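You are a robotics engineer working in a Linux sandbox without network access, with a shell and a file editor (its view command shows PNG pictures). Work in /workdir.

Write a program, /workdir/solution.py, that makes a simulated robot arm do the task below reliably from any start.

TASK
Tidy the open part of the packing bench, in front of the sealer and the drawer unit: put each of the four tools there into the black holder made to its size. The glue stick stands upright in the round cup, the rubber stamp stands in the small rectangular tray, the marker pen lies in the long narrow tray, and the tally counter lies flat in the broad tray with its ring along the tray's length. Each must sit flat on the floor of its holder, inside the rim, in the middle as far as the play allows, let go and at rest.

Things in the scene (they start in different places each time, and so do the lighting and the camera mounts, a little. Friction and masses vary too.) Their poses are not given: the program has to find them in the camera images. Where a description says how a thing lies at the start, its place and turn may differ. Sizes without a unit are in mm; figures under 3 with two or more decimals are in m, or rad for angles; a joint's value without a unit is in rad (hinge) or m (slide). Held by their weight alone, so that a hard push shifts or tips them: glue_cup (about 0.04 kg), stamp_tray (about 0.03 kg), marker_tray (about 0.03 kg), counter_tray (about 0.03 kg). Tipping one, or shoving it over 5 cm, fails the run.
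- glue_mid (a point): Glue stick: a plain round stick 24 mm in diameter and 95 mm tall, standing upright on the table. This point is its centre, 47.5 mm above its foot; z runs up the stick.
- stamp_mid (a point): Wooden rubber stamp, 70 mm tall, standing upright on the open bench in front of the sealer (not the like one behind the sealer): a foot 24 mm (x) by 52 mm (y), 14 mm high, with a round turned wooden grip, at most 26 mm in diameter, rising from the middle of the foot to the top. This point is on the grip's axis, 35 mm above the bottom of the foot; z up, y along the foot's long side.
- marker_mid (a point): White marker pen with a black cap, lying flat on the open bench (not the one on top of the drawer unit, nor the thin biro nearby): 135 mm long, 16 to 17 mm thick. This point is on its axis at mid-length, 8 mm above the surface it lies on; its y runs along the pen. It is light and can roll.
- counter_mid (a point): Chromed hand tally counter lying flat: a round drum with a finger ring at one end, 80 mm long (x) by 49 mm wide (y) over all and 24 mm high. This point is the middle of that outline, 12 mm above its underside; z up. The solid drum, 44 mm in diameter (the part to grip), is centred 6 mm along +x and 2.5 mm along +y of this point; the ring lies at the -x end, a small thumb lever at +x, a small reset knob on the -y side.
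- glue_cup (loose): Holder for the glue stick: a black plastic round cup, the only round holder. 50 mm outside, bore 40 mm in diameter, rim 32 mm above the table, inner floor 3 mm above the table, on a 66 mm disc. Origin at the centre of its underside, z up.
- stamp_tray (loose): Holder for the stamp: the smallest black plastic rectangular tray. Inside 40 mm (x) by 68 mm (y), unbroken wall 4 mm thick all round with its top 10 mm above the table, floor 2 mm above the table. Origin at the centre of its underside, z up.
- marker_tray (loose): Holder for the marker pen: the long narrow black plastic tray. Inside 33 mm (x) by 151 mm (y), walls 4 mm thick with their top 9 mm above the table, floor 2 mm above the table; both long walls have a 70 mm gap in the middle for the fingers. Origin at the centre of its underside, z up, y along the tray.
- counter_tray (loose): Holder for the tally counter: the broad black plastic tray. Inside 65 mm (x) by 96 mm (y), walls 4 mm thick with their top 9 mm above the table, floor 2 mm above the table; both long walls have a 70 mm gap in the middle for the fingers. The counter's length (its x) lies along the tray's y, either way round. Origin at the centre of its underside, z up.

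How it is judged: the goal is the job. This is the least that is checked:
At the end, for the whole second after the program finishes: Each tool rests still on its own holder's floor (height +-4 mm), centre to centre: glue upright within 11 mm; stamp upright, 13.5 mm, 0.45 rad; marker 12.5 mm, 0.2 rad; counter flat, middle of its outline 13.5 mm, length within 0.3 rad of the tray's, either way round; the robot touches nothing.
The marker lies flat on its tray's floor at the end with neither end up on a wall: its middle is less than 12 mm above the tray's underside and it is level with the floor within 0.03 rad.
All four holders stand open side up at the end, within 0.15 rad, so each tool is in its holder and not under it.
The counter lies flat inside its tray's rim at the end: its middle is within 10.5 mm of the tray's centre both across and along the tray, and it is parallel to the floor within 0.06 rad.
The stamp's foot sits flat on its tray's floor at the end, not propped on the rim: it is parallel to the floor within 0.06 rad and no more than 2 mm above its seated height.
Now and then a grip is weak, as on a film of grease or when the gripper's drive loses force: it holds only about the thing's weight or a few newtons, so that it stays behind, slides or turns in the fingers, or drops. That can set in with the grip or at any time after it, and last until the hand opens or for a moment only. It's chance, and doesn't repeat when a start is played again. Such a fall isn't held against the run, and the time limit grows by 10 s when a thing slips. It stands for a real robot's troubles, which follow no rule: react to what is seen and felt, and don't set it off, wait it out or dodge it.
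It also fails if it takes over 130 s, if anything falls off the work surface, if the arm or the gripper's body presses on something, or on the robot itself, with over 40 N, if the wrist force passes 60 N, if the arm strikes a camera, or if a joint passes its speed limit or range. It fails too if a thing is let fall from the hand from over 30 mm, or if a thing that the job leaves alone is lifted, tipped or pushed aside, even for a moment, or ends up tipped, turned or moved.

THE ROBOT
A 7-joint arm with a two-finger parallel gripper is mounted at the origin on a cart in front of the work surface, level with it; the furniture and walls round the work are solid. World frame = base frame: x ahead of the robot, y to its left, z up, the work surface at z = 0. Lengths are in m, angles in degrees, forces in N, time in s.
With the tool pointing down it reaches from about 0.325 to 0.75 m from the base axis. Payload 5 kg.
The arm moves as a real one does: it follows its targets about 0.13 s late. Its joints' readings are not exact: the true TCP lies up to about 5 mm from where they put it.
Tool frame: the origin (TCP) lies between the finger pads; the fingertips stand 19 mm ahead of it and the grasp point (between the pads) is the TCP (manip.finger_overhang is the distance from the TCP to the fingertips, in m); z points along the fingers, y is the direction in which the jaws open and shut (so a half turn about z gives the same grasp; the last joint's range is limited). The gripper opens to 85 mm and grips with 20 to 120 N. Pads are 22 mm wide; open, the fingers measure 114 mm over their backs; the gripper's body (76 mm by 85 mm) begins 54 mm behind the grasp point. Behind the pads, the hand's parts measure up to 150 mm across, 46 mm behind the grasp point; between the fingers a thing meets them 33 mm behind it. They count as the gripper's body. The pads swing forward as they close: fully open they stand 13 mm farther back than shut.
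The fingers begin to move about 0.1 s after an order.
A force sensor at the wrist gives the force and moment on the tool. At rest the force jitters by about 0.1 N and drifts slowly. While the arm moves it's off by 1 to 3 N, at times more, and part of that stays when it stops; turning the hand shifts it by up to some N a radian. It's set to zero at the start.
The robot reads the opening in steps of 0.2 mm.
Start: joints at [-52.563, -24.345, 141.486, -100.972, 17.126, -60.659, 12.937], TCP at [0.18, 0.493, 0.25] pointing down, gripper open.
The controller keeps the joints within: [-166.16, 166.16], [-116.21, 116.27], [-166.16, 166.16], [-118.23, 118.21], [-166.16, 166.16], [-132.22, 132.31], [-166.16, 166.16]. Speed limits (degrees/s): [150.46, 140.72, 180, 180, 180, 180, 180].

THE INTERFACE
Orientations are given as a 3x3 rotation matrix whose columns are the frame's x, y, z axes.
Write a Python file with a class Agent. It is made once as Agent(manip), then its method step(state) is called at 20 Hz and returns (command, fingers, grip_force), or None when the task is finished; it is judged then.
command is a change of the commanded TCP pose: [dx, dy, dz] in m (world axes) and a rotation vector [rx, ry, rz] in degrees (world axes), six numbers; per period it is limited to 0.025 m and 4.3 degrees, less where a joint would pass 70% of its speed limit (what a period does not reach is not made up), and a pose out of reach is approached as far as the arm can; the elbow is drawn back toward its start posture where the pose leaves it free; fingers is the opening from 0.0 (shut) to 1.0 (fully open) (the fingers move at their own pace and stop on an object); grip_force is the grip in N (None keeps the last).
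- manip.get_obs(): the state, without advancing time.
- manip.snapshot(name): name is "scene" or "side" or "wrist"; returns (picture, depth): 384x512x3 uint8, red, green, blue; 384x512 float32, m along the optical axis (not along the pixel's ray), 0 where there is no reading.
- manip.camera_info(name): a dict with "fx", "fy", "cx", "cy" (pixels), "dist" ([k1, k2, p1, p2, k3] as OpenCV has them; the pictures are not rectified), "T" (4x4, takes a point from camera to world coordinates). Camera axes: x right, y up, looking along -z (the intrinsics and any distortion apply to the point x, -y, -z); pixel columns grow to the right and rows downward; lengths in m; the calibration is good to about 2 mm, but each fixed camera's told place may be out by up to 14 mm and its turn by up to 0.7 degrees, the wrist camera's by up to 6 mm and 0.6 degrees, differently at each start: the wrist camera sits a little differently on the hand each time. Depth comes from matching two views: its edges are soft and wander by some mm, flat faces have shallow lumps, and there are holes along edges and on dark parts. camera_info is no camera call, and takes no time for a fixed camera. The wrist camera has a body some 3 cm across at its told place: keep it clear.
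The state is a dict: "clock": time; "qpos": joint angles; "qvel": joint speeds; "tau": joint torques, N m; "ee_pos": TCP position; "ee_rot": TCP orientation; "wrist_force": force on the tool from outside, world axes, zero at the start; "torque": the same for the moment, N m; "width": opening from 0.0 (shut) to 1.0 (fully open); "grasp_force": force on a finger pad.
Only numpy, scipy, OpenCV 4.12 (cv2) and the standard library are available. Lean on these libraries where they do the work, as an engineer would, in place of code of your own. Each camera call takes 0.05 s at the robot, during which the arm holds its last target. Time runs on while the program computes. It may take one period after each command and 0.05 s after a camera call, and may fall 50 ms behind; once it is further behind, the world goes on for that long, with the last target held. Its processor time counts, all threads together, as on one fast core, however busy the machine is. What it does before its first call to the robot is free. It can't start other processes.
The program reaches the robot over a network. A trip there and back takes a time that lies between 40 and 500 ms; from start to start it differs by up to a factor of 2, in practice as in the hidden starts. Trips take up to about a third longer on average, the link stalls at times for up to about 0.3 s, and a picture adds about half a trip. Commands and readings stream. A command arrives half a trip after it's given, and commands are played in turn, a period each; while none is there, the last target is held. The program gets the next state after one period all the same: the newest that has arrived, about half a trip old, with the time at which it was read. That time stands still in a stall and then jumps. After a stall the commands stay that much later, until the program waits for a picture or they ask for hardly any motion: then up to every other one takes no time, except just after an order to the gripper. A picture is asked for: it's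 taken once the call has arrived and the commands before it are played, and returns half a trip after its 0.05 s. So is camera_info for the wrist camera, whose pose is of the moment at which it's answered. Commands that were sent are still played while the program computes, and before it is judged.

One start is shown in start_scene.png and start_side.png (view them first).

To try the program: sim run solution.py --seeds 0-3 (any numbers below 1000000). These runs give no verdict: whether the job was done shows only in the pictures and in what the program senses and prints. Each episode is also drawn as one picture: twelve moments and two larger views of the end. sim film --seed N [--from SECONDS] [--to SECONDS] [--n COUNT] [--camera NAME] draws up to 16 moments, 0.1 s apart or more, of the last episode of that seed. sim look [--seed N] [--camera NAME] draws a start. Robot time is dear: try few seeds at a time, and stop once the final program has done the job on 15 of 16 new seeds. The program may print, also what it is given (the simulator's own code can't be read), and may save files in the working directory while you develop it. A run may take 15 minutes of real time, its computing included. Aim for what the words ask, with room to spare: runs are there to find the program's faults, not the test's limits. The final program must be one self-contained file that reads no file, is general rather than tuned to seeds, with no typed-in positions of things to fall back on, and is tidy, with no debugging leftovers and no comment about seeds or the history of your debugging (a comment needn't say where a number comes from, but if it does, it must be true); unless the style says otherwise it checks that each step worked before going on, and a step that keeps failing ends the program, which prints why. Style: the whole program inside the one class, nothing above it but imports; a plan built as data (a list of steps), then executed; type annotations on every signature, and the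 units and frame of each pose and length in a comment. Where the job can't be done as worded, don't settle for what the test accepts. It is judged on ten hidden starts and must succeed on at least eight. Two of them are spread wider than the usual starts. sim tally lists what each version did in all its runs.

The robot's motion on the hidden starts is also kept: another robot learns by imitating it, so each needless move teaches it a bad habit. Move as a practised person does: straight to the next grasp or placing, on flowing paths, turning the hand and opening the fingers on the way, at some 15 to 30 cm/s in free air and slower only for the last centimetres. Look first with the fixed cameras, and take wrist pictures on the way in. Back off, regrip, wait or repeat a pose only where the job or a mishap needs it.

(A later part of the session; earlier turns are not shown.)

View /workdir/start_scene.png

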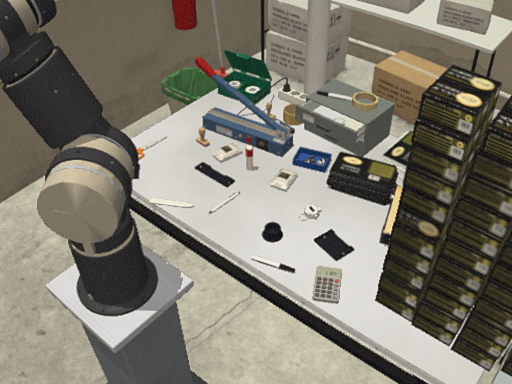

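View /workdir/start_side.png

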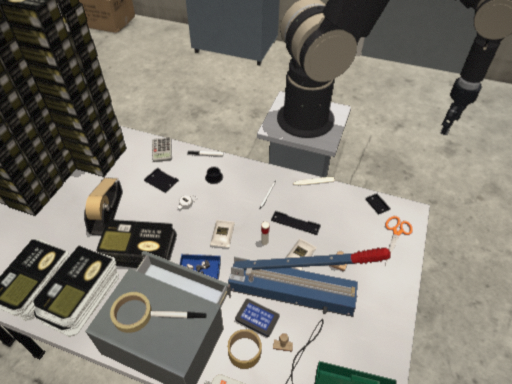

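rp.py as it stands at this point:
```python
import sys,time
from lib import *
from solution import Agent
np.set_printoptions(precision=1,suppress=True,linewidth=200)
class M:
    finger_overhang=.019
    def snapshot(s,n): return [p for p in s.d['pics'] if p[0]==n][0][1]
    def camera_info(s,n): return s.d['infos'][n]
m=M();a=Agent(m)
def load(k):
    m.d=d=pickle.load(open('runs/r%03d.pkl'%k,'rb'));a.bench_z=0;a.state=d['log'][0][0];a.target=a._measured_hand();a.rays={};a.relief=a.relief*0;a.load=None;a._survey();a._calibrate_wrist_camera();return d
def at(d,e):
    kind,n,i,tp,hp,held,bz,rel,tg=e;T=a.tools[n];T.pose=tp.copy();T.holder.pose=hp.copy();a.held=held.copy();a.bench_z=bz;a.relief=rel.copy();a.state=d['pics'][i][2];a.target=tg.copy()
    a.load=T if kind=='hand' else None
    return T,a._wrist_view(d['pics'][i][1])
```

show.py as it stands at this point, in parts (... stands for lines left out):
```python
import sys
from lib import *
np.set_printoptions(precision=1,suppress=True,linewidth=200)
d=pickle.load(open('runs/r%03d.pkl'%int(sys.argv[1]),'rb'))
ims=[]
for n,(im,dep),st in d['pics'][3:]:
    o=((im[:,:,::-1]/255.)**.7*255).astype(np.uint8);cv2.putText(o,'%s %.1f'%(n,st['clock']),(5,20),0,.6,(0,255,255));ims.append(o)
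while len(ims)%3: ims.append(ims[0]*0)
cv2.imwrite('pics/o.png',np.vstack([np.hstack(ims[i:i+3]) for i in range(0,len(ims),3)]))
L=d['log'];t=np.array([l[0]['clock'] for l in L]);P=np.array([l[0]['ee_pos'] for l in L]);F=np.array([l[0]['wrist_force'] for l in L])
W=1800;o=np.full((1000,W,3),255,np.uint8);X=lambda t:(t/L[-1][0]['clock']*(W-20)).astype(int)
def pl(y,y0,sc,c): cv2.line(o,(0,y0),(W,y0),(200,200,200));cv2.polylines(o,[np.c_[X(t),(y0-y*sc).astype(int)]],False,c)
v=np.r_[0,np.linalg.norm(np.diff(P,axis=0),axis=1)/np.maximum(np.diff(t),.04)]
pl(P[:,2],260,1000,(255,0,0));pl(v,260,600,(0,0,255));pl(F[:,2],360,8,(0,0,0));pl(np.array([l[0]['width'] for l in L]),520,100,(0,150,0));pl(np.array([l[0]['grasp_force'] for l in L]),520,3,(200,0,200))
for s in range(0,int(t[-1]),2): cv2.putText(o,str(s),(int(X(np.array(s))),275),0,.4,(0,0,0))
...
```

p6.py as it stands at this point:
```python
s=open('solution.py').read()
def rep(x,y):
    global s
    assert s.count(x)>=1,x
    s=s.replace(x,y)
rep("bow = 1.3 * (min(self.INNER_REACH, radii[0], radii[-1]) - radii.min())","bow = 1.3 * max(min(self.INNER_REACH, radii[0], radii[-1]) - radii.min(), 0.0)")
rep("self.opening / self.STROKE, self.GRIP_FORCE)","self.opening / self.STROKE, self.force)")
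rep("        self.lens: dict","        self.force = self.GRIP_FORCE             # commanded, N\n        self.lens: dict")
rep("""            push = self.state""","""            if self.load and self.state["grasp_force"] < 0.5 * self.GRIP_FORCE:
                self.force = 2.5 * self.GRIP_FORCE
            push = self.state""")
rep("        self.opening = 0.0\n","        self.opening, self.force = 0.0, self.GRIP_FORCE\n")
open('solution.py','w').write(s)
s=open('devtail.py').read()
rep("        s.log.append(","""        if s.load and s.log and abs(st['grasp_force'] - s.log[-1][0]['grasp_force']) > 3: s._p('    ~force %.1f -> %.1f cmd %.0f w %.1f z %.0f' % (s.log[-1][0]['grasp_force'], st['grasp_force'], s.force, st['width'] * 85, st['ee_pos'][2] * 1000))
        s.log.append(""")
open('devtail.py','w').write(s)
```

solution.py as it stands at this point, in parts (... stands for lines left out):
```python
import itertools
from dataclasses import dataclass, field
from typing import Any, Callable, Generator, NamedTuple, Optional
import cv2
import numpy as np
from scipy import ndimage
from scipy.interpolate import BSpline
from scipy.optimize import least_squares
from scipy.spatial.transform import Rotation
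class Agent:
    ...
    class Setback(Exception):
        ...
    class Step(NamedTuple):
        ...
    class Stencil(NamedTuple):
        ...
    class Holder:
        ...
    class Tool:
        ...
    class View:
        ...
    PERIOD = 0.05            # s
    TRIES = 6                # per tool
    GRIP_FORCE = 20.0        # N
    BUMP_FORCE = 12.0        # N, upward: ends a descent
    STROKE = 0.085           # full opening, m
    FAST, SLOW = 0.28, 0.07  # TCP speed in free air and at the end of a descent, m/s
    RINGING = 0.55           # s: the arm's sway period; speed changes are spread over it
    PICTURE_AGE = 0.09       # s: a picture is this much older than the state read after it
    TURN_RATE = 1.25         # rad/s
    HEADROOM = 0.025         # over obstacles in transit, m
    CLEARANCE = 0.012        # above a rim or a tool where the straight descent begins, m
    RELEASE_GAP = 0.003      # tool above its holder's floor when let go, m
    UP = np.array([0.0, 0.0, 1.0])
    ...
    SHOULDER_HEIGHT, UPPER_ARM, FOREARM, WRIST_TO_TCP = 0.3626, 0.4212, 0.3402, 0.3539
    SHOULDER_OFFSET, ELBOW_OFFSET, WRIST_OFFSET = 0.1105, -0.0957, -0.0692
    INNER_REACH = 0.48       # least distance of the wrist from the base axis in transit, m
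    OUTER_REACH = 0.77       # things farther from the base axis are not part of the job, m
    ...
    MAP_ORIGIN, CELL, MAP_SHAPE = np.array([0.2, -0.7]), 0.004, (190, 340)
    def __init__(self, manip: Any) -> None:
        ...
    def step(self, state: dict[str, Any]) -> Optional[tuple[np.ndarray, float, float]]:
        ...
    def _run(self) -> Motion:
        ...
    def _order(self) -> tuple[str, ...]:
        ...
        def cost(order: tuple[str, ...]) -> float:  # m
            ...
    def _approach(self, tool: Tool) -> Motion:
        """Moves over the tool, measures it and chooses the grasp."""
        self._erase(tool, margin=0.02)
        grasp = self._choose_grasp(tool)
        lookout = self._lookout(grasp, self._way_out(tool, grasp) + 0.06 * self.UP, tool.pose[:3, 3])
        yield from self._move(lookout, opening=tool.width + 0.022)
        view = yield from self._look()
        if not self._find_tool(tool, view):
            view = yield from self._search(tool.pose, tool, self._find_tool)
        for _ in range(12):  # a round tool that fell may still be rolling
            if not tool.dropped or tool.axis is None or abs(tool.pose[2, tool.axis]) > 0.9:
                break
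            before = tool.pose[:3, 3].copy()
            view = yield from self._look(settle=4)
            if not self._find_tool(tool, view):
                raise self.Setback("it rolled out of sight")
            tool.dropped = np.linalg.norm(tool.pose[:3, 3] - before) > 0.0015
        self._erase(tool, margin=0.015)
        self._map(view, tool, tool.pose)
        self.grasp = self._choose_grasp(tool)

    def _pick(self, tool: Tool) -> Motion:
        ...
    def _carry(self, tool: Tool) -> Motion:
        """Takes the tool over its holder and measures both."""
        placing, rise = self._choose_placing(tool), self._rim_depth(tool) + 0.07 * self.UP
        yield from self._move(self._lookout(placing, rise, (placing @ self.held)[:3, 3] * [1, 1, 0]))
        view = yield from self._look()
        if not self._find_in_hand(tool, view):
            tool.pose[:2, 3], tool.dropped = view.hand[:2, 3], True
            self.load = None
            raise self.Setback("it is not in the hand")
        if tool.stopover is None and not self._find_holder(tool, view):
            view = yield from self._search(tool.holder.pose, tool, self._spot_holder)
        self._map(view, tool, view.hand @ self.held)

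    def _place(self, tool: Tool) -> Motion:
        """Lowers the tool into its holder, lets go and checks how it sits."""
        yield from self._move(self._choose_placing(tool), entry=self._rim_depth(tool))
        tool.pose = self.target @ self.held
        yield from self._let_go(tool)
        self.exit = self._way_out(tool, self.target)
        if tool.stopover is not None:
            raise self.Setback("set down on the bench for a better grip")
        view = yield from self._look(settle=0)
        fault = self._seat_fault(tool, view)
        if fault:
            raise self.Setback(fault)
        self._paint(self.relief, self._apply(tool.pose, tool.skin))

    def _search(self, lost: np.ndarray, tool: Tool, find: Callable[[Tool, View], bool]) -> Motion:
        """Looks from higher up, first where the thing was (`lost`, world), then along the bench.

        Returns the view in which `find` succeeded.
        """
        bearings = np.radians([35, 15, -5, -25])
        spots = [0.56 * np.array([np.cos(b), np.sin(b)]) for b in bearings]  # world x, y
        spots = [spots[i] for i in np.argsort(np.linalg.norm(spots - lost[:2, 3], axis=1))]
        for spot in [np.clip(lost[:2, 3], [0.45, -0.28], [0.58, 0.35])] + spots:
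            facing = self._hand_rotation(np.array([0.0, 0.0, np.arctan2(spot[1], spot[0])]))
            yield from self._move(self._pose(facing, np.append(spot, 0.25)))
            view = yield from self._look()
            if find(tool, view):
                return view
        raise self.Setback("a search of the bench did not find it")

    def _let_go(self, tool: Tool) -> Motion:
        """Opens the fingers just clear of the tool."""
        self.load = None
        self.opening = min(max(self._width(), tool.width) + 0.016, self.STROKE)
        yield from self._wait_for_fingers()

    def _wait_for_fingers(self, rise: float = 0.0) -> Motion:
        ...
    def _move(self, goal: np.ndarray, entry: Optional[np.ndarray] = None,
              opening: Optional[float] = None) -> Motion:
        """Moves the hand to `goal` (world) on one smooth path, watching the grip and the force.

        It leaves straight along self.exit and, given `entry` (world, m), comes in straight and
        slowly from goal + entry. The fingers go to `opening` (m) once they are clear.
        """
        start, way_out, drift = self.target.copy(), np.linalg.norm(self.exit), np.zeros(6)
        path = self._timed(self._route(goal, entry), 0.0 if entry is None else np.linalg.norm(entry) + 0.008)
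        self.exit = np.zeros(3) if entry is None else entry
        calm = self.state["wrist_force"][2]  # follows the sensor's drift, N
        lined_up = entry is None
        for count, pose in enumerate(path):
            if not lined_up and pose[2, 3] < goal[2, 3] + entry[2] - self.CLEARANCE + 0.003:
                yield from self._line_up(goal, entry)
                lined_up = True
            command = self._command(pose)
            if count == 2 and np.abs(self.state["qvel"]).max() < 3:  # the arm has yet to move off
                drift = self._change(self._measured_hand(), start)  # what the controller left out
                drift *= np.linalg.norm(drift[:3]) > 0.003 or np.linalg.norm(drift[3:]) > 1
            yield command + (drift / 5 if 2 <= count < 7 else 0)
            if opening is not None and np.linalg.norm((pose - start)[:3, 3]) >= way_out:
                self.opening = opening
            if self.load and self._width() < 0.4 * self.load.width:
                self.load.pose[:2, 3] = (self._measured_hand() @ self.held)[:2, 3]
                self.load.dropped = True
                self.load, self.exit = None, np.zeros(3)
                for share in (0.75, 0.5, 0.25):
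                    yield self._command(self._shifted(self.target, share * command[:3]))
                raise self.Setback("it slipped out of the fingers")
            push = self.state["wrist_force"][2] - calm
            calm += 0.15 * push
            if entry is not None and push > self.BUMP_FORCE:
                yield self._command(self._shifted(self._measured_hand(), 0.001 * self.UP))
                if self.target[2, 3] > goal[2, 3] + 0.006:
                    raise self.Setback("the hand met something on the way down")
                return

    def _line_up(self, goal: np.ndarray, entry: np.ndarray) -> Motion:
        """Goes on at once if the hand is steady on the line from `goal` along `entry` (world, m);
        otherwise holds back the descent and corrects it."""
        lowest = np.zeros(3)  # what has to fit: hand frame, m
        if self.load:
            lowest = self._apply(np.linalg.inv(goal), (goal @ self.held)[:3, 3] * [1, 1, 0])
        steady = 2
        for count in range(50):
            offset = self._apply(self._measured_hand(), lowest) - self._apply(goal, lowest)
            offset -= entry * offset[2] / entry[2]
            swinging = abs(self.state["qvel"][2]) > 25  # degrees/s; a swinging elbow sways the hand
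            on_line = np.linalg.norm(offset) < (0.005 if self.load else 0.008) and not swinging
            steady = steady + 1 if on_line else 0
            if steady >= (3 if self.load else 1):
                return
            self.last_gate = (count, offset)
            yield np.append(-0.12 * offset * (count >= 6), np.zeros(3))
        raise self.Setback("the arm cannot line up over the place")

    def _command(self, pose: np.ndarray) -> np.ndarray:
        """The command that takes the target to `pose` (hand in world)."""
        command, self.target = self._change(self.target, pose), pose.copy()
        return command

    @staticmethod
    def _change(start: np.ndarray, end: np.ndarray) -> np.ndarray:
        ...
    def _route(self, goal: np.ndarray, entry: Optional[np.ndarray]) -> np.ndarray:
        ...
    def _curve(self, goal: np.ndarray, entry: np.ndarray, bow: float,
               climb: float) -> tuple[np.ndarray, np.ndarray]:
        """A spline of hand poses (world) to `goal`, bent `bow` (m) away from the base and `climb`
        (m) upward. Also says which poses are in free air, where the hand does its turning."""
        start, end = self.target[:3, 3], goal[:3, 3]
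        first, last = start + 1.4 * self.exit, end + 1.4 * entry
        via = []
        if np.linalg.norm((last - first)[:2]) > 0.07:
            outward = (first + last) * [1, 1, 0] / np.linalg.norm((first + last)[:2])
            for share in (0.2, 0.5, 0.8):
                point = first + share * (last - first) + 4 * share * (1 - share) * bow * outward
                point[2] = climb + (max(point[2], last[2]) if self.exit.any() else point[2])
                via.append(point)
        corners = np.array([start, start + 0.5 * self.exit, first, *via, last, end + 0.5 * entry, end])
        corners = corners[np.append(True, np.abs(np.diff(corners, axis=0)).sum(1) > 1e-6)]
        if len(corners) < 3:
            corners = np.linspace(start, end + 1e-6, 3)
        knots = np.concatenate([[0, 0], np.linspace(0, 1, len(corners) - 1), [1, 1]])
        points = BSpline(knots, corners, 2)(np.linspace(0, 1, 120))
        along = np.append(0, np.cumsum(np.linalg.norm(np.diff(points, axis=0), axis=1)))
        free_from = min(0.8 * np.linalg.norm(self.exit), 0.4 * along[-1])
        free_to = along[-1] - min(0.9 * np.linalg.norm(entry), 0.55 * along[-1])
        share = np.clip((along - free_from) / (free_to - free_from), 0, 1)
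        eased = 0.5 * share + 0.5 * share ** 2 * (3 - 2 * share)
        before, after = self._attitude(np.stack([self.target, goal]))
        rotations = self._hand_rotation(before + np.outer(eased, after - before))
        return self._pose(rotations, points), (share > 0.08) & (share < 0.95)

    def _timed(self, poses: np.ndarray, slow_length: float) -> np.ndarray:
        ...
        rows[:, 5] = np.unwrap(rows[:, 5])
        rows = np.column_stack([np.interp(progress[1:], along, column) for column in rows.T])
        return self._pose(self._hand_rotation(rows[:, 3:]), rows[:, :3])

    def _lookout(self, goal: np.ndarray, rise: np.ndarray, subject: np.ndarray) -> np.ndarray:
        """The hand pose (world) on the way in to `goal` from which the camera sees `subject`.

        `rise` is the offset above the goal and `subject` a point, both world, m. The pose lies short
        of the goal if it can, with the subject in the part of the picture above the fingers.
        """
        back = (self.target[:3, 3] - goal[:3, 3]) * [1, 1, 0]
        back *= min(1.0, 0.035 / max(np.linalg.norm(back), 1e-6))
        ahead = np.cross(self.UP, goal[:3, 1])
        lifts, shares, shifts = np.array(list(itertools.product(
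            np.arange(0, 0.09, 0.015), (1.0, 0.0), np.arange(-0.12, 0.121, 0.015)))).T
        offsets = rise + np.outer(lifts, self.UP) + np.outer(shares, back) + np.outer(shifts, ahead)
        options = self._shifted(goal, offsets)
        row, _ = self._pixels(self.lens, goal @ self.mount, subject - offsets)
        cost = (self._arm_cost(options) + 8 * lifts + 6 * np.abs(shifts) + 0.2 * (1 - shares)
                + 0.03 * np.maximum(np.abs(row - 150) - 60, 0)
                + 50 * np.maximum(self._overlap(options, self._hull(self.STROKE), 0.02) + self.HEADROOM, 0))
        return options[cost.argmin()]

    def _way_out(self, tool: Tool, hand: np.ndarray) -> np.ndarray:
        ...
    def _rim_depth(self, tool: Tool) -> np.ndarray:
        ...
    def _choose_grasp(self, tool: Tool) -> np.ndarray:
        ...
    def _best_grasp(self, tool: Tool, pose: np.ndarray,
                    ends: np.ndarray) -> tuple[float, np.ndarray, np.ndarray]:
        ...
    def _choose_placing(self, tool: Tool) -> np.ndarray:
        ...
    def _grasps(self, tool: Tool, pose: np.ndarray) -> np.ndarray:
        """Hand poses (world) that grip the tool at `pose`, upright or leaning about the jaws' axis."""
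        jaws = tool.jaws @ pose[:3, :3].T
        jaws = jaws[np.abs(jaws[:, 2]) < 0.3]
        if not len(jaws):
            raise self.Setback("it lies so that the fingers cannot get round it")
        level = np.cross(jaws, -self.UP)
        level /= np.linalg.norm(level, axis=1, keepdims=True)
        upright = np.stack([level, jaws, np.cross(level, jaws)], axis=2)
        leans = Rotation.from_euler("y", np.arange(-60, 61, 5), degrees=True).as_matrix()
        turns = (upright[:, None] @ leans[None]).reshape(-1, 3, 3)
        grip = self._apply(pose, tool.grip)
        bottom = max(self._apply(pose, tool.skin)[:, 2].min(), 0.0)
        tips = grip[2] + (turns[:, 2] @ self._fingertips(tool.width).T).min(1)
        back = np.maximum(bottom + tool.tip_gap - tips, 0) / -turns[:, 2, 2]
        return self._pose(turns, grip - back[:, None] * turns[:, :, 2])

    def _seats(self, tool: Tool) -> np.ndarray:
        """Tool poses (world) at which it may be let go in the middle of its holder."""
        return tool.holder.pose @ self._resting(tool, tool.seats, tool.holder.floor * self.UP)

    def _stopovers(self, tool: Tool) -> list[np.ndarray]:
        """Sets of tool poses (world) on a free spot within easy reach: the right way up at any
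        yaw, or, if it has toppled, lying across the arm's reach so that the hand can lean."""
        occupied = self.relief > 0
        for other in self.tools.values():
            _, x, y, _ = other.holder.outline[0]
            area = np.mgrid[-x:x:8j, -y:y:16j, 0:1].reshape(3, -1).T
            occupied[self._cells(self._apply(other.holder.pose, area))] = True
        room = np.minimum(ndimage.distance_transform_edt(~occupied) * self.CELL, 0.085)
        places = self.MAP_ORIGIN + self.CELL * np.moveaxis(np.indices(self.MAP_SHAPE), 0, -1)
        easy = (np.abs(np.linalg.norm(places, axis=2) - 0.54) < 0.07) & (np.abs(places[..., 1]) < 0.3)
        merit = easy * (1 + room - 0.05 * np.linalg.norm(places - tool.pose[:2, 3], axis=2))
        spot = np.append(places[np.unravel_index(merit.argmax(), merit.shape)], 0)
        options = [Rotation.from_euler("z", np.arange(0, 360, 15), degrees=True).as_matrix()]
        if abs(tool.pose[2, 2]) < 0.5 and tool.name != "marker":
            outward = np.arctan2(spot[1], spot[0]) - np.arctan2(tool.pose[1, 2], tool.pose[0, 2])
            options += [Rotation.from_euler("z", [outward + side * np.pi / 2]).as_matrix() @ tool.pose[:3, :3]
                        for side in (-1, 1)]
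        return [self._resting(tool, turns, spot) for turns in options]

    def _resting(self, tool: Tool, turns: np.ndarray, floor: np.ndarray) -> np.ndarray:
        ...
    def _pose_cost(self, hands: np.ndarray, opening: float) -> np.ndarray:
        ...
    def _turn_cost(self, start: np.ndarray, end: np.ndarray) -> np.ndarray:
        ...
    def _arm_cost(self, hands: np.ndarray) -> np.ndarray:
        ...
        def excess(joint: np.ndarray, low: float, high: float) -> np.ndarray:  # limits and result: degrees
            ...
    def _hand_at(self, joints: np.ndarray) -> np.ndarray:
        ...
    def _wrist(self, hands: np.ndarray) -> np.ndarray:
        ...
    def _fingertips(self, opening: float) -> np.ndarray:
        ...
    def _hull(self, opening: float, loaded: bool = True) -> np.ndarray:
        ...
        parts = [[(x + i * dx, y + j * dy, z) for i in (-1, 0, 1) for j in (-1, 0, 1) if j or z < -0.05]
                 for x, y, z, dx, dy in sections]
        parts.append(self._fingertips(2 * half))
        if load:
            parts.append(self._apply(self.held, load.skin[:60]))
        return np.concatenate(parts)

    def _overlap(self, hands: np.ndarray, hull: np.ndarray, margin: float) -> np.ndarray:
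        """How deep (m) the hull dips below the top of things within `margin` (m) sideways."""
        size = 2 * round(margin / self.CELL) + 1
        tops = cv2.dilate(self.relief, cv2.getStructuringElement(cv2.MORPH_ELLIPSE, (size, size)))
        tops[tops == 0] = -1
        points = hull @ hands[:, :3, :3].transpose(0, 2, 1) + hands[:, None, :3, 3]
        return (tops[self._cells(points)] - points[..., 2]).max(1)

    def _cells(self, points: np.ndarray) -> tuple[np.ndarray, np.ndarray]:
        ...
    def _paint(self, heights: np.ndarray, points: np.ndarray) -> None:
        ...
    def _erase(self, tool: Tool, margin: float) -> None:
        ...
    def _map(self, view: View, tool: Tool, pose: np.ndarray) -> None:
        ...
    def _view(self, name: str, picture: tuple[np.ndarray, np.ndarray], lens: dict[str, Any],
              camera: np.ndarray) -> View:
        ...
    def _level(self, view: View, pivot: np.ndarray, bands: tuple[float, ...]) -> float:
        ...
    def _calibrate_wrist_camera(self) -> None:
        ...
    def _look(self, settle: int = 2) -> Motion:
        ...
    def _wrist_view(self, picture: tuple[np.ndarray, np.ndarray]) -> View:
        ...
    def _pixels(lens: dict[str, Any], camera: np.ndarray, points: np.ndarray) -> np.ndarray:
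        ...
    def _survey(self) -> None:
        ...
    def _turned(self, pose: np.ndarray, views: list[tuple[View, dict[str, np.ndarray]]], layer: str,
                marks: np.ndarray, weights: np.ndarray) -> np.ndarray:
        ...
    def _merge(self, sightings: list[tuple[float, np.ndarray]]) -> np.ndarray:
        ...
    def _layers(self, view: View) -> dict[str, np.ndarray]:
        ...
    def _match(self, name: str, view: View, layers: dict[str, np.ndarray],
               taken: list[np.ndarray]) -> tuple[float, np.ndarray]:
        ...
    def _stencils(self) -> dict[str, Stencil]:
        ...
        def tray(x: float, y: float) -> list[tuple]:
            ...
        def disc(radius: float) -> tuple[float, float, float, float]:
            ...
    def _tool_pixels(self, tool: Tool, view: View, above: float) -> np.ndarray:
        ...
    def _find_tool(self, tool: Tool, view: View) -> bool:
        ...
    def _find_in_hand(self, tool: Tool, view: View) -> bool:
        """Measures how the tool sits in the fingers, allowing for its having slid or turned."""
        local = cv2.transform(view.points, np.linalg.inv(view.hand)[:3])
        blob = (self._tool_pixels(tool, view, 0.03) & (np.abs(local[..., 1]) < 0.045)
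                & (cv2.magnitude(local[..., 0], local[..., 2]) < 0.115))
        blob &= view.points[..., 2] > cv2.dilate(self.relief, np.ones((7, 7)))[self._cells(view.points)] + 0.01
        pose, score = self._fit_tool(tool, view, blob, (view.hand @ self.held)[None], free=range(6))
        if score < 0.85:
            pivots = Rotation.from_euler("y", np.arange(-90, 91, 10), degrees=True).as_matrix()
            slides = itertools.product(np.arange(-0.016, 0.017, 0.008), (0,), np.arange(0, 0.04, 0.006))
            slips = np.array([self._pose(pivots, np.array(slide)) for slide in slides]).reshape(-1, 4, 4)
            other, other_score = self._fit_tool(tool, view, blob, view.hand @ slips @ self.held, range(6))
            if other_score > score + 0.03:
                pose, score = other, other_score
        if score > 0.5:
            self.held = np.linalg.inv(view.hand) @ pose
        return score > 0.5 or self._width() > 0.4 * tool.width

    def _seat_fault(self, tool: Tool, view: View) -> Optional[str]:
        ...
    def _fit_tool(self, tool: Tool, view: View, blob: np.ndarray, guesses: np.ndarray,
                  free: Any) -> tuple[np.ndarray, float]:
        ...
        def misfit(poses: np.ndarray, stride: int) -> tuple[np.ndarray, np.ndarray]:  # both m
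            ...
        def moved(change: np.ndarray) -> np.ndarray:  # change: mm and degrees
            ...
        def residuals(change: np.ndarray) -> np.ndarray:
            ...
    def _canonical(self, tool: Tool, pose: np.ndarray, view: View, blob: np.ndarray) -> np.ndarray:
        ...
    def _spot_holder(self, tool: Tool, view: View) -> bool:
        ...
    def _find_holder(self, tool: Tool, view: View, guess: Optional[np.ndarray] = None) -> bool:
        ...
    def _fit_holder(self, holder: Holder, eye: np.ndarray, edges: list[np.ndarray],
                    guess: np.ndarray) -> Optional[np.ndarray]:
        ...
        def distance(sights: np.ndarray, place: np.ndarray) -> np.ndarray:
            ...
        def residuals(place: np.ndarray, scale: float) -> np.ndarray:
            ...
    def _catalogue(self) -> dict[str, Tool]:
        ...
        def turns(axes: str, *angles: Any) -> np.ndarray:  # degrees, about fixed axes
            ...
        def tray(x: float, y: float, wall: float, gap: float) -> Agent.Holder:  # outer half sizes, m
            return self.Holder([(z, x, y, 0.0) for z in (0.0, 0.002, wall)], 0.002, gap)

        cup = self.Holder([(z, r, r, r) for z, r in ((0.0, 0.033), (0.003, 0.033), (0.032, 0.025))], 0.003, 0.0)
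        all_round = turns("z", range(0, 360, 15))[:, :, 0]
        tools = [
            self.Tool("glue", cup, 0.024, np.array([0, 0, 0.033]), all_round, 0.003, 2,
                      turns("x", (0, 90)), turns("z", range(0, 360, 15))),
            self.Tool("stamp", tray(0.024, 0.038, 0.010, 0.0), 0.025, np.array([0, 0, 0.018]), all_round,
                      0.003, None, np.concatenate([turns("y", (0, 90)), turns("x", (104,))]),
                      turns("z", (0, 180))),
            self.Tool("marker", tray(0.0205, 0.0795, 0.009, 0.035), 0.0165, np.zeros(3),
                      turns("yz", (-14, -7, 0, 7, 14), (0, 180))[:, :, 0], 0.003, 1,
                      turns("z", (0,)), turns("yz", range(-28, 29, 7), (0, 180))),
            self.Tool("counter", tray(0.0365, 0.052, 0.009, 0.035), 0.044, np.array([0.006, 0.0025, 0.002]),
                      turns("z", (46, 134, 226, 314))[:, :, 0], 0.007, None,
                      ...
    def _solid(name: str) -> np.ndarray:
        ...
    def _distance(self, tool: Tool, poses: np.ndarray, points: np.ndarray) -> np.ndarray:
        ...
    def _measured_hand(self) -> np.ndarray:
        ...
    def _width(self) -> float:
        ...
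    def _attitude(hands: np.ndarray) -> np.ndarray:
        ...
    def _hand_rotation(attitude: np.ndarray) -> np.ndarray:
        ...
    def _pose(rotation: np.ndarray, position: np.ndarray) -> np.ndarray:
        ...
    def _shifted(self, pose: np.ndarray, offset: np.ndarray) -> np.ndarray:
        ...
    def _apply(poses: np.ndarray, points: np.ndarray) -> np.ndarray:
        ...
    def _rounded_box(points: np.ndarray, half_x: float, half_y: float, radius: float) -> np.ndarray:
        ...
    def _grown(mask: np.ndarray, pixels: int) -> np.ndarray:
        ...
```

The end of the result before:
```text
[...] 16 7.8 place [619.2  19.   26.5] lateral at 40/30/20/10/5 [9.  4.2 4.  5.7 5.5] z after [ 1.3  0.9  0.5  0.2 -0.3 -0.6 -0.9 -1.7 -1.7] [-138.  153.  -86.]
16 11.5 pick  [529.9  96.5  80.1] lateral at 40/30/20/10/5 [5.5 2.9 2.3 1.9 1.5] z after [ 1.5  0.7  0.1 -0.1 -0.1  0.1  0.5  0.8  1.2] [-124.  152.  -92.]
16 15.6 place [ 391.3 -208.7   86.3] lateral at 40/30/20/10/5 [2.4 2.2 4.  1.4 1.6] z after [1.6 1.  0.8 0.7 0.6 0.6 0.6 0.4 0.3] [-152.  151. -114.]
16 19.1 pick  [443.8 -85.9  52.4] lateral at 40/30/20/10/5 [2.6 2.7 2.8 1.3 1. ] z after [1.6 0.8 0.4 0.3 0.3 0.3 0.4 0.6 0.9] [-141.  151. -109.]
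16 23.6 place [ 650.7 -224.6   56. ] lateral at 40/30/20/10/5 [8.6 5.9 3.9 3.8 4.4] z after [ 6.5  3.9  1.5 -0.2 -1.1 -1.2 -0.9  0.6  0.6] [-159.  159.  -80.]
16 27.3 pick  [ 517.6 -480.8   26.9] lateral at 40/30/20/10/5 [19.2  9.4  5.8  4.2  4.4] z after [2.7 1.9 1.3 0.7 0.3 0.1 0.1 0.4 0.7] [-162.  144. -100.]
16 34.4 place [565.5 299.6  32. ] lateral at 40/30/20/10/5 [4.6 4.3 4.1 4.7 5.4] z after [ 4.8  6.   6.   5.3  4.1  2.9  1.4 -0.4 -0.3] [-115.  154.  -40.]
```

```bash
cd /workdir; python3 show.py 15 19.2 20.4 | cut -c1-120; cat > t_fit.py <<'E'
from rp import *
ims=[]
for k in map(int,sys.argv[2:]):
    d=load(k)
    for e in d['ev']:
        if e[1]!=sys.argv[1]: continue
        T,v=at(d,e)
        if e[0]=='tool': ok=a._find_tool(T,v);P=T.pose
        elif e[0]=='hand': ok=a._find_in_hand(T,v);P=v.hand@a.held
        else: ok=a._seat_fault(T,v);P=T.pose
        S=2;o=cv2.resize(((v.rgb[:,:,::-1]/255.)**.7*255).astype(np.uint8),None,fx=S,fy=S)
        px=lambda Q:((a._pixels(v.lens,v.camera,Q)[::-1].T+.5)*S).astype(int)
        sk=T.skin if T.name!='counter' else T.skin[(T.skin[:,2]>.0115)|(np.hypot(T.skin[:,0]-.006,T.skin[:,1]-.0025)>.023)]
        for p in px(a._apply(P,sk[:500])): cv2.circle(o,tuple(p),0,(0,0,255))
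        if e[0]=='seat':
          for z,hx,hy,rad in T.holder.outline[::2]:
            t=np.linspace(0,6.283,40);q=np.c_[rad*np.cos(t),rad*np.sin(t),t*0+z] if rad else np.array([[hx,hy,z],[-hx,hy,z],[-hx,-hy,z],[hx,-hy,z]])
            cv2.polylines(o,[px(a._apply(T.holder.pose,q))],True,(0,255,0))
        c,r=px(P[None,:3,3])[0];r=np.clip(r,0,767);c=np.clip(c,0,1023);o=np.pad(o,((250,250),(250,250),(0,0)))[r:r+500,c:c+500].copy();cv2.putText(o,'%d %s %s'%(k,e[0],ok),(5,15),0,.5,(0,255,255));ims.append(o)
while len(ims)%4: ims.append(ims[0]*0)
cv2.imwrite('pics/o.png',np.vstack([np.hstack(ims[i:i+4]) for i in range(0,len(ims),4)]))
E
python3 t_fit.py counter 14 16 15
```

View /workdir/pics/o.png

```text
19.22 [ 492.  -493.8   32.8] [ 490.8 -497.    26.5] w 65.9/66 g 0.0 [ 5.8  3.9 -0.5] [-166.  -80.  116. -101.  107.  -37
19.27 [ 491.5 -494.4   30.3] [ 490.9 -497.    26.5] w 65.9/66 g 0.0 [ 5.4  4.2 -0.6] [-166.  -81.  116. -101.  107.  -38
19.32 [ 490.8 -495.1   28.3] [ 490.9 -497.    26.8] w 65.9/0 g 0.0 [ 5.3  3.9 -0.1] [-166.  -82.  115. -101.  108.  -38.
19.37 [ 490.3 -495.7   26.8] [ 490.9 -497.    27.1] w 65.9/0 g 0.0 [ 5.1  4.7 -1.1] [-166.  -82.  115. -101.  108.  -39.
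19.42 [ 490.  -496.3   25.9] [ 490.9 -497.    27.4] w 65.9/0 g 0.0 [ 5.1  4.8 -1.2] [-166.  -82.  115. -101.  108.  -39.
19.47 [ 490.  -496.7   25.7] [ 490.9 -497.    27.7] w 65.9/0 g 0.0 [ 4.8  4.3 -1.1] [-166.  -83.  115. -101.  108.  -39.
19.52 [ 490.2 -496.9   26.1] [ 490.9 -497.    28. ] w 61.4/0 g 0.0 [ 5.1  4.1 -0.8] [-166.  -83.  115. -101.  108.  -39.
19.57 [ 490.6 -496.9   26.7] [ 490.9 -497.    28.3] w 54.3/0 g 0.0 [ 4.9  4.2 -0.9] [-166.  -82.  115. -101.  108.  -39.
19.62 [ 491.2 -496.7   27.6] [ 490.9 -497.    28.6] w 46.8/0 g 0.6 [ 5.5  5.4 -0.6] [-166.  -82.  115. -101.  108.  -39.
19.67 [ 491.9 -496.6   28.4] [ 490.9 -497.    28.9] w 41.2/0 g 21.5 [ 5.6  4.3 -2.2] [-166.  -82.  115. -101.  108.  -39
19.71 [ 492.3 -496.6   29. ] [ 490.9 -497.    30.2] w 41.2/0 g 21.1 [ 5.1  4.  -1.6] [-166.  -82.  115. -101.  108.  -39
19.77 [ 492.4 -496.7   29.5] [ 490.9 -497.    32.7] w 41.2/0 g 21.1 [ 5.2  4.4 -2. ] [-166.  -82.  115. -101.  108.  -39
19.82 [ 492.2 -496.8   29.8] [ 490.9 -497.    36.5] w 41.2/0 g 21.1 [ 5.1  4.3 -1.8] [-166.  -82.  115. -101.  108.  -39
19.87 [ 491.9 -496.9   30. ] [ 490.9 -497.    41.6] w 41.0/0 g 20.2 [ 5.2  4.1 -1. ] [-166.  -82.  115. -101.  108.  -39
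19.92 [ 491.3 -497.1   30.5] [ 490.9 -497.    48. ] w 41.0/0 g 20.3 [ 4.7  4.1 -1.8] [-166.  -82.  114. -101.  108.  -40
19.97 [ 490.6 -497.3   31.7] [ 490.9 -497.    55.6] w 41.0/0 g 20.3 [ 5.8  4.9 -2.3] [-166.  -82.  114. -101.  108.  -40
20.02 [ 489.9 -497.5   34.2] [ 490.9 -494.6   64. ] w 40.8/0 g 20.3 [ 4.8  5.1 -2.7] [-166.  -82.  114. -101.  107.  -40
20.07 [ 489.4 -497.7   38.3] [ 490.9 -487.9   71.7] w 40.6/0 g 20.2 [ 4.1  4.3 -2.5] [-166.  -82.  114. -101.  107.  -40
20.12 [ 489.2 -497.6   44. ] [ 491.  -479.2   79.1] w 36.8/0 g 0.4 [ 4.   3.8 -1.5] [-166.  -81.  113. -101.  106.  -40.
20.16 [ 489.4 -497.2   49.8] [ 491.1 -469.    86.6] w 30.2/0 g 0.0 [ 3.2  3.2 -0.6] [-166.  -81.  113. -101.  105.  -41.
20.22 [ 489.4 -495.3   58.9] [ 491.2 -457.3   94.4] w 21.0/0 g 0.0 [ 4.5  3.6 -0.6] [-165.  -80.  112. -101.  103.  -42.
20.27 [ 489.1 -491.6   67.2] [ 491.3 -448.6  100.2] w 12.9/0 g 0.0 [ 4.4  3.1 -1. ] [-165.  -79.  111. -101.  102.  -43.
20.32 [ 488.6 -485.3   75.2] [ 491.3 -442.7  104.1] w 5.0/0 g 0.0 [ 3.9  2.8 -2. ] [-164.  -79.  110. -102.  100.  -43. 
20.37 [ 488.5 -476.5   83.1] [ 491.3 -439.8  106. ] w 0.2/0 g 0.0 [ 4.1  3.2 -1.3] [-163.  -78.  110. -102.   99.  -45.
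```

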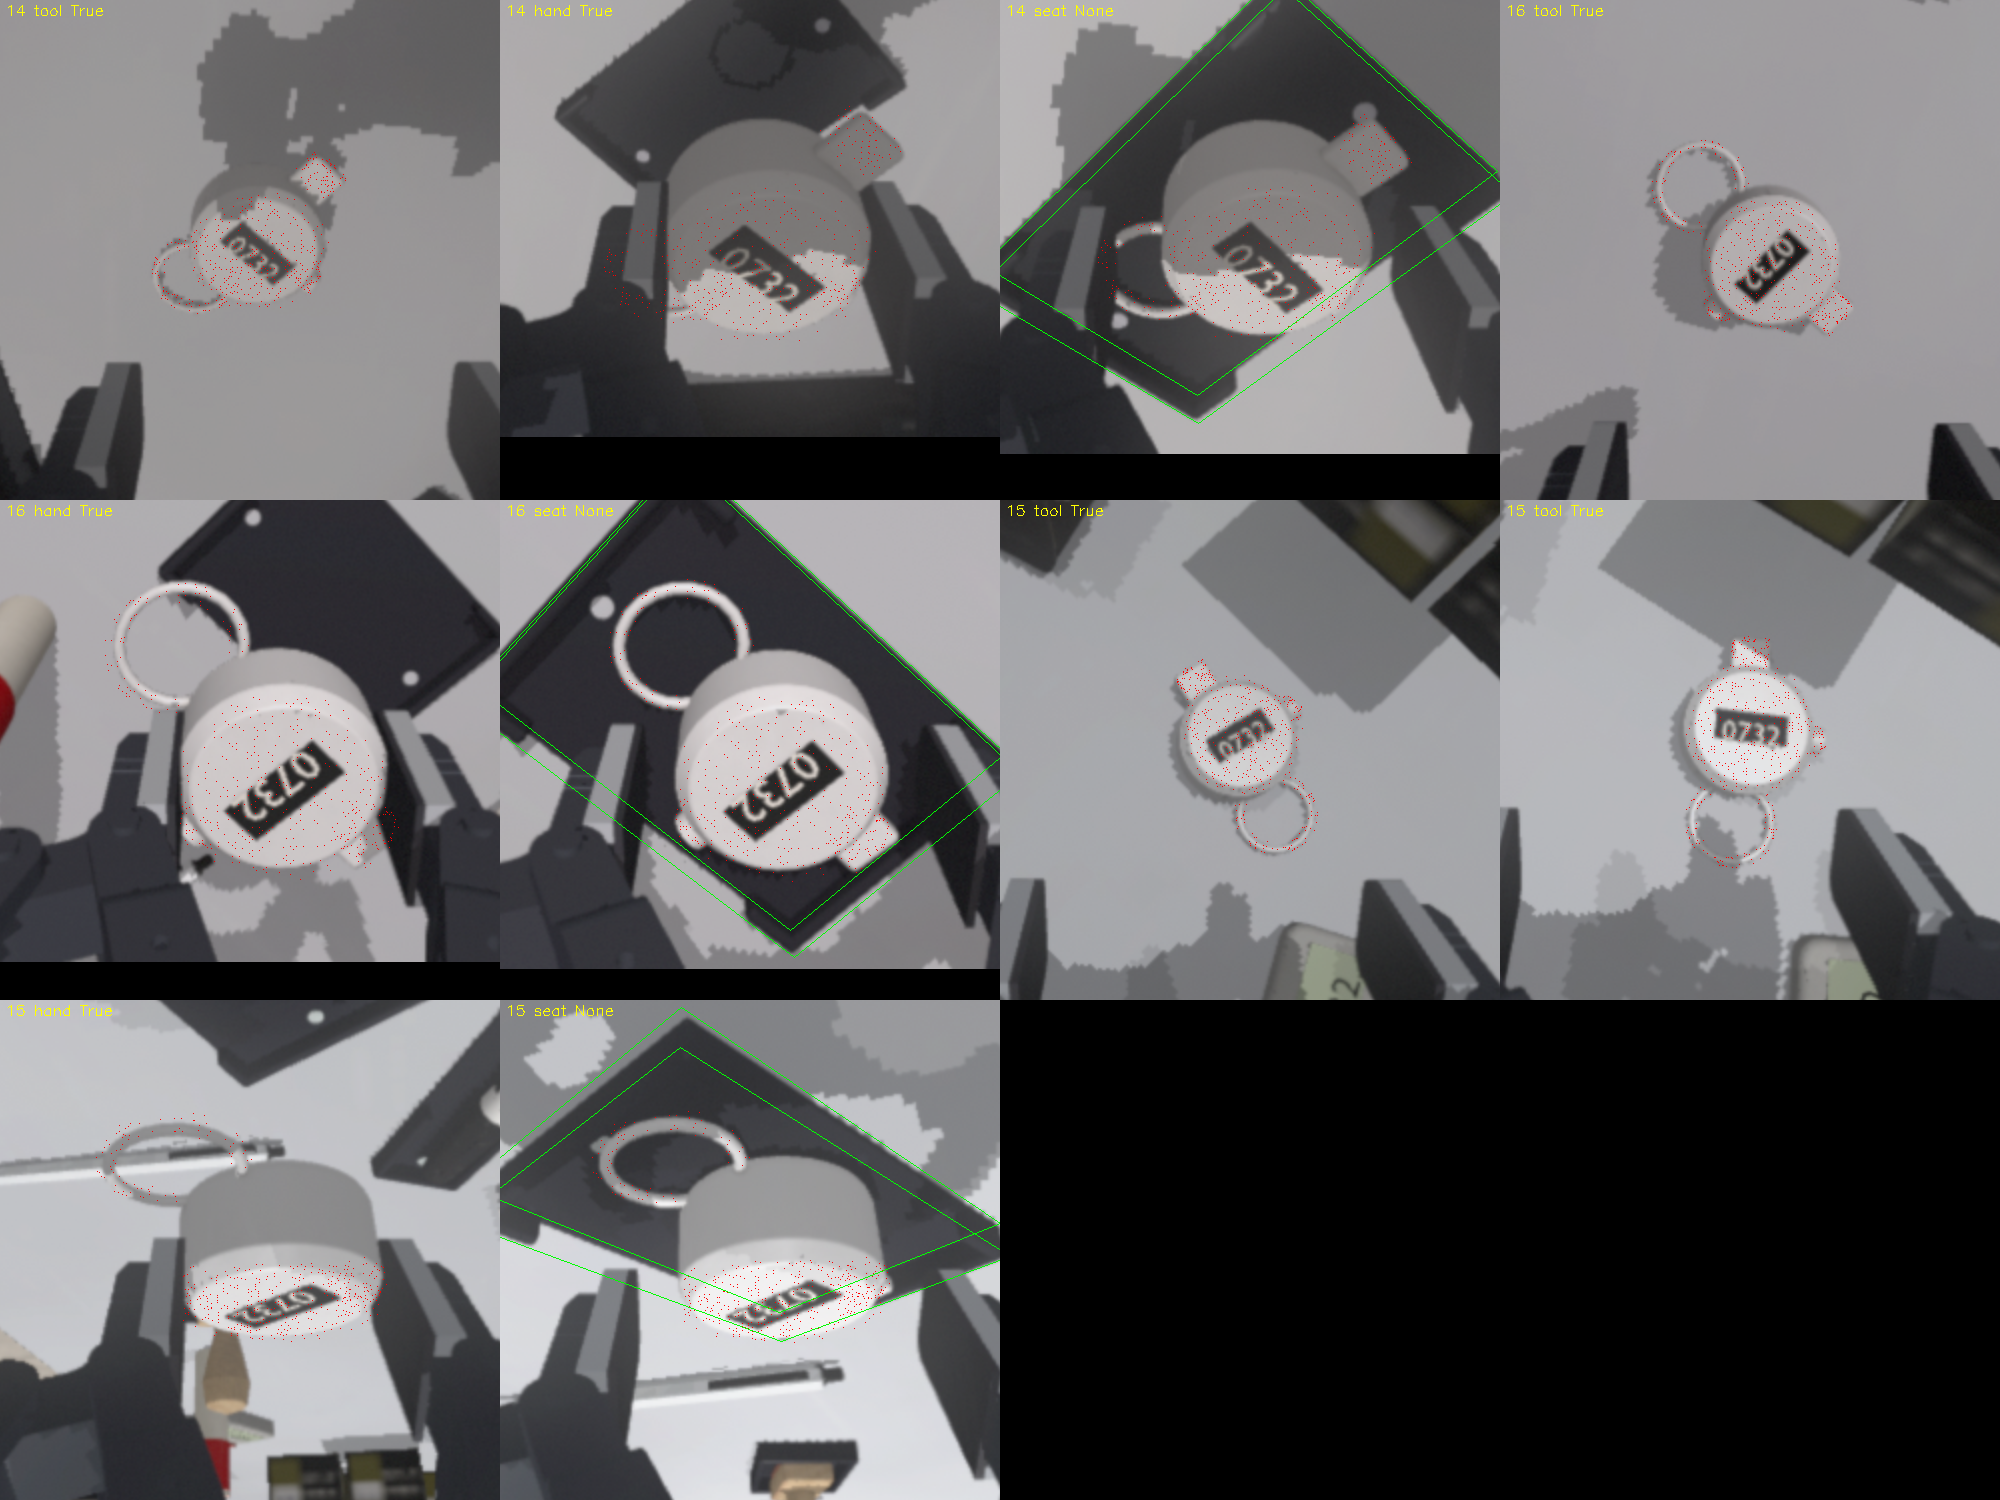

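```bash
cd /workdir; cat > p10.py <<'E'
s=open('solution.py').read()
def rep(x,y):
    global s
    assert s.count(x)>=1,x
    s=s.replace(x,y)
def span(x,y,new):
    global s
    a=s.index(x);b=s.index(y,a);s=s[:a]+new+s[b:]
span("        grip = self._apply(pose, tool.grip)\n","    def _seats(",'''        # A leaning pad reaches deepest near its lower edge, so the grip point goes toward that.
        grips = self._apply(pose, tool.grip) + 0.008 * turns[:, 2:, 0] * turns[:, :, 0]
        bottom = max(self._apply(pose, tool.skin)[:, 2].min(), 0.0)
        tips = grips[:, 2] + (turns[:, 2] @ self._fingertips(tool.width).T).min(1)
        back = np.maximum(bottom + tool.tip_gap - tips, 0) / -turns[:, 2, 2]
        return self._pose(turns, grips - back[:, None] * turns[:, :, 2])

''')
rep("[:, :, 0], 0.007, None","[:, :, 0], 0.005, None")
rep('''            self.held = np.linalg.inv(view.hand) @ pose
''','''            twist = self._change(view.hand @ self.held, pose)[5]
            if abs(twist) < 5:  # degrees; with the fingers in the way, less than this is noise
                grip = self._apply(pose, tool.grip)
                turn = Rotation.from_euler("z", -twist, degrees=True).as_matrix()
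                pose = self._pose(turn, grip - turn @ grip) @ pose
            self.held = np.linalg.inv(view.hand) @ pose
''')
span("    def _line_up(","    def _command(",'''    def _line_up(self, path: np.ndarray) -> Motion:
        """Goes on at once if the hand is steady on `path` (poses in world, sent so far);
        otherwise holds back the descent and corrects it."""
        lowest = self._fingertips(0.0).mean(0)  # what has to fit: hand frame, m
        if self.load:
            skin = self._apply(self.held, self.load.skin)
            heights = skin @ path[-1, 2, :3]
            lowest = skin[heights < heights.min() + 0.003].mean(0)
        track = self._apply(path[::-1], lowest[None])[:, 0]
        track[:, 2] = np.maximum.accumulate(track[:, 2])
        steady = 1
        for count in range(50):
            point = self._apply(self._measured_hand(), lowest)
            offset = point[:2] - [np.interp(point[2], track[:, 2], track[:, i]) for i in (0, 1)]
            swinging = abs(self.state["qvel"][2]) > 25  # degrees/s; a swinging elbow sways the hand
            on_line = np.linalg.norm(offset) < (0.0055 if self.load else 0.008) and not swinging
            steady = steady + 1 if on_line else 0
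            if steady >= (2 if self.load else 1):
                return
            self.last_gate = (count, offset)
            yield np.append(-0.12 * offset * (count >= 6), np.zeros(4))
        raise self.Setback("the arm cannot line up over the place")

''')
rep("yield from self._line_up(goal, entry)","yield from self._line_up(path[:count + 1])")
rep("first, last = start + 1.4 * self.exit, end + 1.4 * entry","first, last = start + 1.4 * self.exit, end + entry * (1 + 0.025 / max(entry[2], 0.001))")
rep("free_to = along[-1] - min(0.9 * np.linalg.norm(entry), 0.55 * along[-1])","free_to = along[-1] - min(1.2 * np.linalg.norm(entry), 0.55 * along[-1])")
rep('''        tool.pose = self.target @ self.held
''','''        for _ in range(6):  # the arm trails its target
            if np.linalg.norm((self._measured_hand() - self.target)[:3, 3]) < 0.004:
                break
            yield np.zeros(6)
        tool.pose = self.target @ self.held
''')
rep('''`rise` is the offset above the goal and `subject` a point, both world, m.''','''`rise` is the offset above the goal and `subject` points, both world, m.''')
rep('''        row, _ = self._pixels(self.lens, goal @ self.mount, subject - offsets)
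''','''        rows, _ = self._pixels(self.lens, goal @ self.mount, subject - offsets[:, None])
''')
rep("+ 0.03 * np.maximum(np.abs(row - 150) - 60, 0)","+ 0.03 * np.maximum(45 - rows.min(1), 0) + 0.03 * np.maximum(rows.mean(1) - 205, 0)")
rep('''        lookout = self._lookout(grasp, self._way_out(tool, grasp) + 0.06 * self.UP, tool.pose[:3, 3])
        yield from self._move(lookout, opening=tool.width + 0.022)''','''        rise, subject = self._way_out(tool, grasp) + 0.06 * self.UP, self._apply(tool.pose, tool.skin[:40])
        yield from self._move(self._lookout(grasp, rise, subject), opening=tool.width + 0.022)''')
rep('''        yield from self._move(self._lookout(placing, rise, (placing @ self.held)[:3, 3] * [1, 1, 0]))''','''        subject = self._footprint(tool.holder) if tool.stopover is None else tool.stopover[None, :3, 3]
        yield from self._move(self._lookout(placing, rise, subject))''')
rep('''            _, x, y, _ = other.holder.outline[0]
            area = np.mgrid[-x:x:8j, -y:y:16j, 0:1].reshape(3, -1).T
            occupied[self._cells(self._apply(other.holder.pose, area))] = True
''','''            occupied[self._cells(self._footprint(other.holder))] = True
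''')
rep('''    def _overlap(''','''    def _footprint(self, holder: Holder) -> np.ndarray:
        """Points (world, m) over the bench under a holder."""
        _, x, y, _ = holder.outline[0]
        return self._apply(holder.pose, np.mgrid[-x:x:4j, -y:y:8j, 0:1].reshape(3, -1).T)

    def _overlap(''')
span("    def _search(","    def _let_go(",'''    def _search(self, lost: np.ndarray, tool: Tool, find: Callable[[Tool, View], bool]) -> Motion:
        """Looks from farther back, then along the bench, nearest to `lost` (a pose, world) first.

        Returns the view in which `find` succeeded.
        """
        bearings = np.radians([-25, -3, 18, 38])
        spots = np.column_stack([0.56 * np.cos(bearings), 0.56 * np.sin(bearings), np.full(4, 0.22)])
        sweep = self._pose(self._hand_rotation(np.outer(bearings, self.UP)), spots)
        sweep = sweep[np.argsort(np.linalg.norm(spots - lost[:3, 3], axis=1))]
        for pose in (self._shifted(self.target, -0.09 * self.target[:3, 2]), *sweep):
            yield from self._move(pose)
            view = yield from self._look()
            if find(tool, view):
                return view
        raise self.Setback("a search of the bench did not find it")

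''')
open('solution.py','w').write(s)
s=open('devtail.py').read()
rep("goal, entry","path")
open('devtail.py','w').write(s)
E
python3 p10.py; cat > t_seat.py <<'E'
from rp import *
for k in map(int,sys.argv[1:]):
    d=load(k)
    for e in d['ev']:
        if e[0]!='seat': continue
        T,v=at(d,e);a._seat_fault(T,v);o1=a.last_seat;T,v=at(d,e);old=T.holder.pose.copy();a.last_holder=(0,0);ok=a._find_holder(T,v);a._seat_fault(T,v)
        print(k,e[1],ok,'%.2f %d'%a.last_holder[:2],(T.holder.pose-old)[:2,3]*1000,'%.1f'%a._change(old,T.holder.pose)[5],'off',o1[1]*1000,a.last_seat[1]*1000)
E
python3 t_seat.py 1 3 5 7 8 9 10 11 13 14 15 16
```

```text
1 stamp False 0.61 48 [0. 0.] 0.0 off [ 3.6  1.9 -0.2] [ 3.6  1.9 -0.2]
1 glue True 0.75 40 [-2.  -0.4] 0.0 off [ 1.3  1.3 -0.9] [ 3.2  1.7 -0.9]
1 marker True 1.00 50 [-2.2 -1.6] -0.5 off [ 1.6  0.1 -1.2] [ 3.9  1.6 -1.2]
1 counter True 0.74 56 [-0.2  0. ] -0.6 off [-0.   4.2  0.1] [0.2 4.2 0.1]
3 marker True 1.00 49 [-0.4  0.5] -0.3 off [ 0.8 -1.  -1.3] [ 1.3 -1.6 -1.3]
3 counter False 0.67 84 [0. 0.] 0.0 off [2.1 1.7 0. ] [2.1 1.7 0. ]
3 glue True 0.76 42 [1.2 0.1] -0.0 off [-2.  -2.5 -1.4] [-3.2 -2.6 -1.4]
3 stamp False 0.60 48 [0. 0.] 0.0 off [-4.7 -6.5 -0.4] [-4.7 -6.5 -0.4]
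3 stamp False 0.60 48 [0. 0.] 0.0 off [ 0.4  2.5 -0.5] [ 0.4  2.5 -0.5]
5 counter True 0.98 81 [-0.5 -0.6] 0.1 off [0.1 0.2 0. ] [0.6 0.8 0. ]
5 marker False 0.52 29 [0. 0.] 0.0 off [-1.3  0.  -1.3] [-1.3  0.  -1.3]
5 glue True 1.00 14 [ 1. -1.] -0.0 off [-0.2  0.6 -1.3] [-1.2  1.6 -1.3]
5 stamp False 0.68 50 [0. 0.] 0.0 off [ 0.   4.  -0.3] [ 0.   4.  -0.3]
7 counter True 0.74 60 [-1.6 -1.5] -0.2 off [ 0.6 -1.1  0.1] [2.2 0.4 0.1]
7 glue True 0.74 38 [-0.4  0.3] 0.0 off [ 0.1 -0.6 -1.1] [ 0.6 -0.9 -1.1]
7 marker False 0.58 54 [0. 0.] 0.0 off [ 0.4  2.  -1.2] [ 0.4  2.  -1.2]
7 stamp False 0.65 47 [0. 0.] 0.0 off [ 0.   1.7 -0.2] [ 0.   1.7 -0.2]
8 glue True 0.76 40 [-1.  -1.4] 0.0 off [-1.1 -1.1 -1. ] [-0.1  0.3 -1. ]
8 marker True 1.00 75 [-1.3 -0.4] -0.1 off [ 2.4 -0.8 -1.2] [ 3.6 -0.4 -1.2]
8 stamp False 0.62 34 [0. 0.] 0.0 off [ 0.1  0.1 -0.4] [ 0.1  0.1 -0.4]
8 counter False 0.58 64 [0. 0.] 0.0 off [ 0.7 -0.1  0.1] [ 0.7 -0.1  0.1]
9 stamp False 0.53 55 [0. 0.] 0.0 off [1.7 1.7 0. ] [1.7 1.7 0. ]
9 counter False 0.64 60 [0. 0.] 0.0 off [1.1 1.1 0.2] [1.1 1.1 0.2]
9 glue True 0.75 39 [0.1 0.2] 0.0 off [ 0.8 -0.1 -0.6] [ 0.8 -0.3 -0.6]
9 marker False 0.58 52 [0. 0.] 0.0 off [ 1.7  1.3 -1.3] [ 1.7  1.3 -1.3]
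10 counter True 0.73 59 [ 0.6 -0.8] -0.2 off [-1.1  2.   0.1] [-1.7  2.8  0.1]
10 marker True 1.00 51 [1.3 1.6] 0.1 off [ 1.4  0.3 -1.3] [ 0.  -1.4 -1.3]
10 glue True 0.77 46 [ 0.5 -0.8] -0.0 off [ 0.8  1.6 -0.9] [ 0.3  2.5 -0.9]
10 stamp False 0.62 36 [0. 0.] 0.0 off [-2.  -0.2 -0. ] [-2.  -0.2 -0. ]
11 marker True 1.00 50 [ 0.2 -0. ] -0.1 off [ 0.8  0.2 -1.3] [ 0.7  0.2 -1.3]
11 glue True 0.75 41 [ 0.3 -0.4] 0.0 off [ 0.7 -0.8 -1.2] [ 0.4 -0.4 -1.2]
11 counter True 0.79 67 [0.1 0.5] -0.2 off [ 0.2 -1.3  0.1] [ 0.1 -1.8  0.1]
11 stamp False 0.60 70 [0. 0.] 0.0 off [ 0.2 -1.4 -0.2] [ 0.2 -1.4 -0.2]
13 counter True 0.74 59 [ 0.3 -0.7] -0.1 off [-0.7  2.3  0.1] [-1.   3.1  0.1]
13 marker True 1.00 53 [0.5 0.8] 0.1 off [ 0.   0.9 -1.2] [-0.5  0.2 -1.2]
13 glue True 0.76 44 [ 0.1 -0.9] 0.0 off [ 0.2  1.3 -0.9] [ 0.1  2.2 -0.9]
13 stamp False 0.56 45 [0. 0.] 0.0 off [-0.9 -0.8 -0.2] [-0.9 -0.8 -0.2]
14 stamp False 0.59 45 [0. 0.] 0.0 off [-0.3 -0.2 -0.2] [-0.3 -0.2 -0.2]
14 glue False 0.69 57 [0. 0.] 0.0 off [ 1.3  0.9 -1. ] [ 1.3  0.9 -1. ]
14 marker True 1.00 48 [1.1 0.5] 0.4 off [-1.2 -0.4 -1.2] [-2.3 -0.9 -1.2]
14 counter False 0.66 77 [0. 0.] 0.0 off [3.  3.4 0.2] [3.  3.4 0.2]
15 marker True 1.00 53 [0.  0.3] -0.2 off [ 1.5 -1.5 -1.5] [ 1.5 -1.8 -1.5]
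15 stamp False 0.45 37 [0. 0.] 0.0 off [-0.8 -0.7 -0.4] [-0.8 -0.7 -0.4]
15 counter False 0.46 61 [0. 0.] 0.0 off [ 2.2  3.9 -0. ] [ 2.2  3.9 -0. ]
15 glue True 0.77 39 [ 0.1 -0.4] -0.0 off [ 1.1  0.4 -1.5] [ 1.   0.9 -1.5]
16 counter True 0.98 92 [-0.   1.1] 0.0 off [ 0.9 -0.3  0.2] [ 1.  -1.4  0.2]
16 glue True 0.75 42 [1.3 1.5] -0.0 off [ 0.4  1.8 -0.7] [-0.9  0.2 -0.7]
16 stamp False 0.59 61 [0. 0.] 0.0 off [-1.   1.4 -0. ] [-1.   1.4 -0. ]
16 marker True 0.96 70 [-0.3  0.4] 0.2 off [ 2.7  2.6 -1.1] [ 3.   2.2 -1.1]
```

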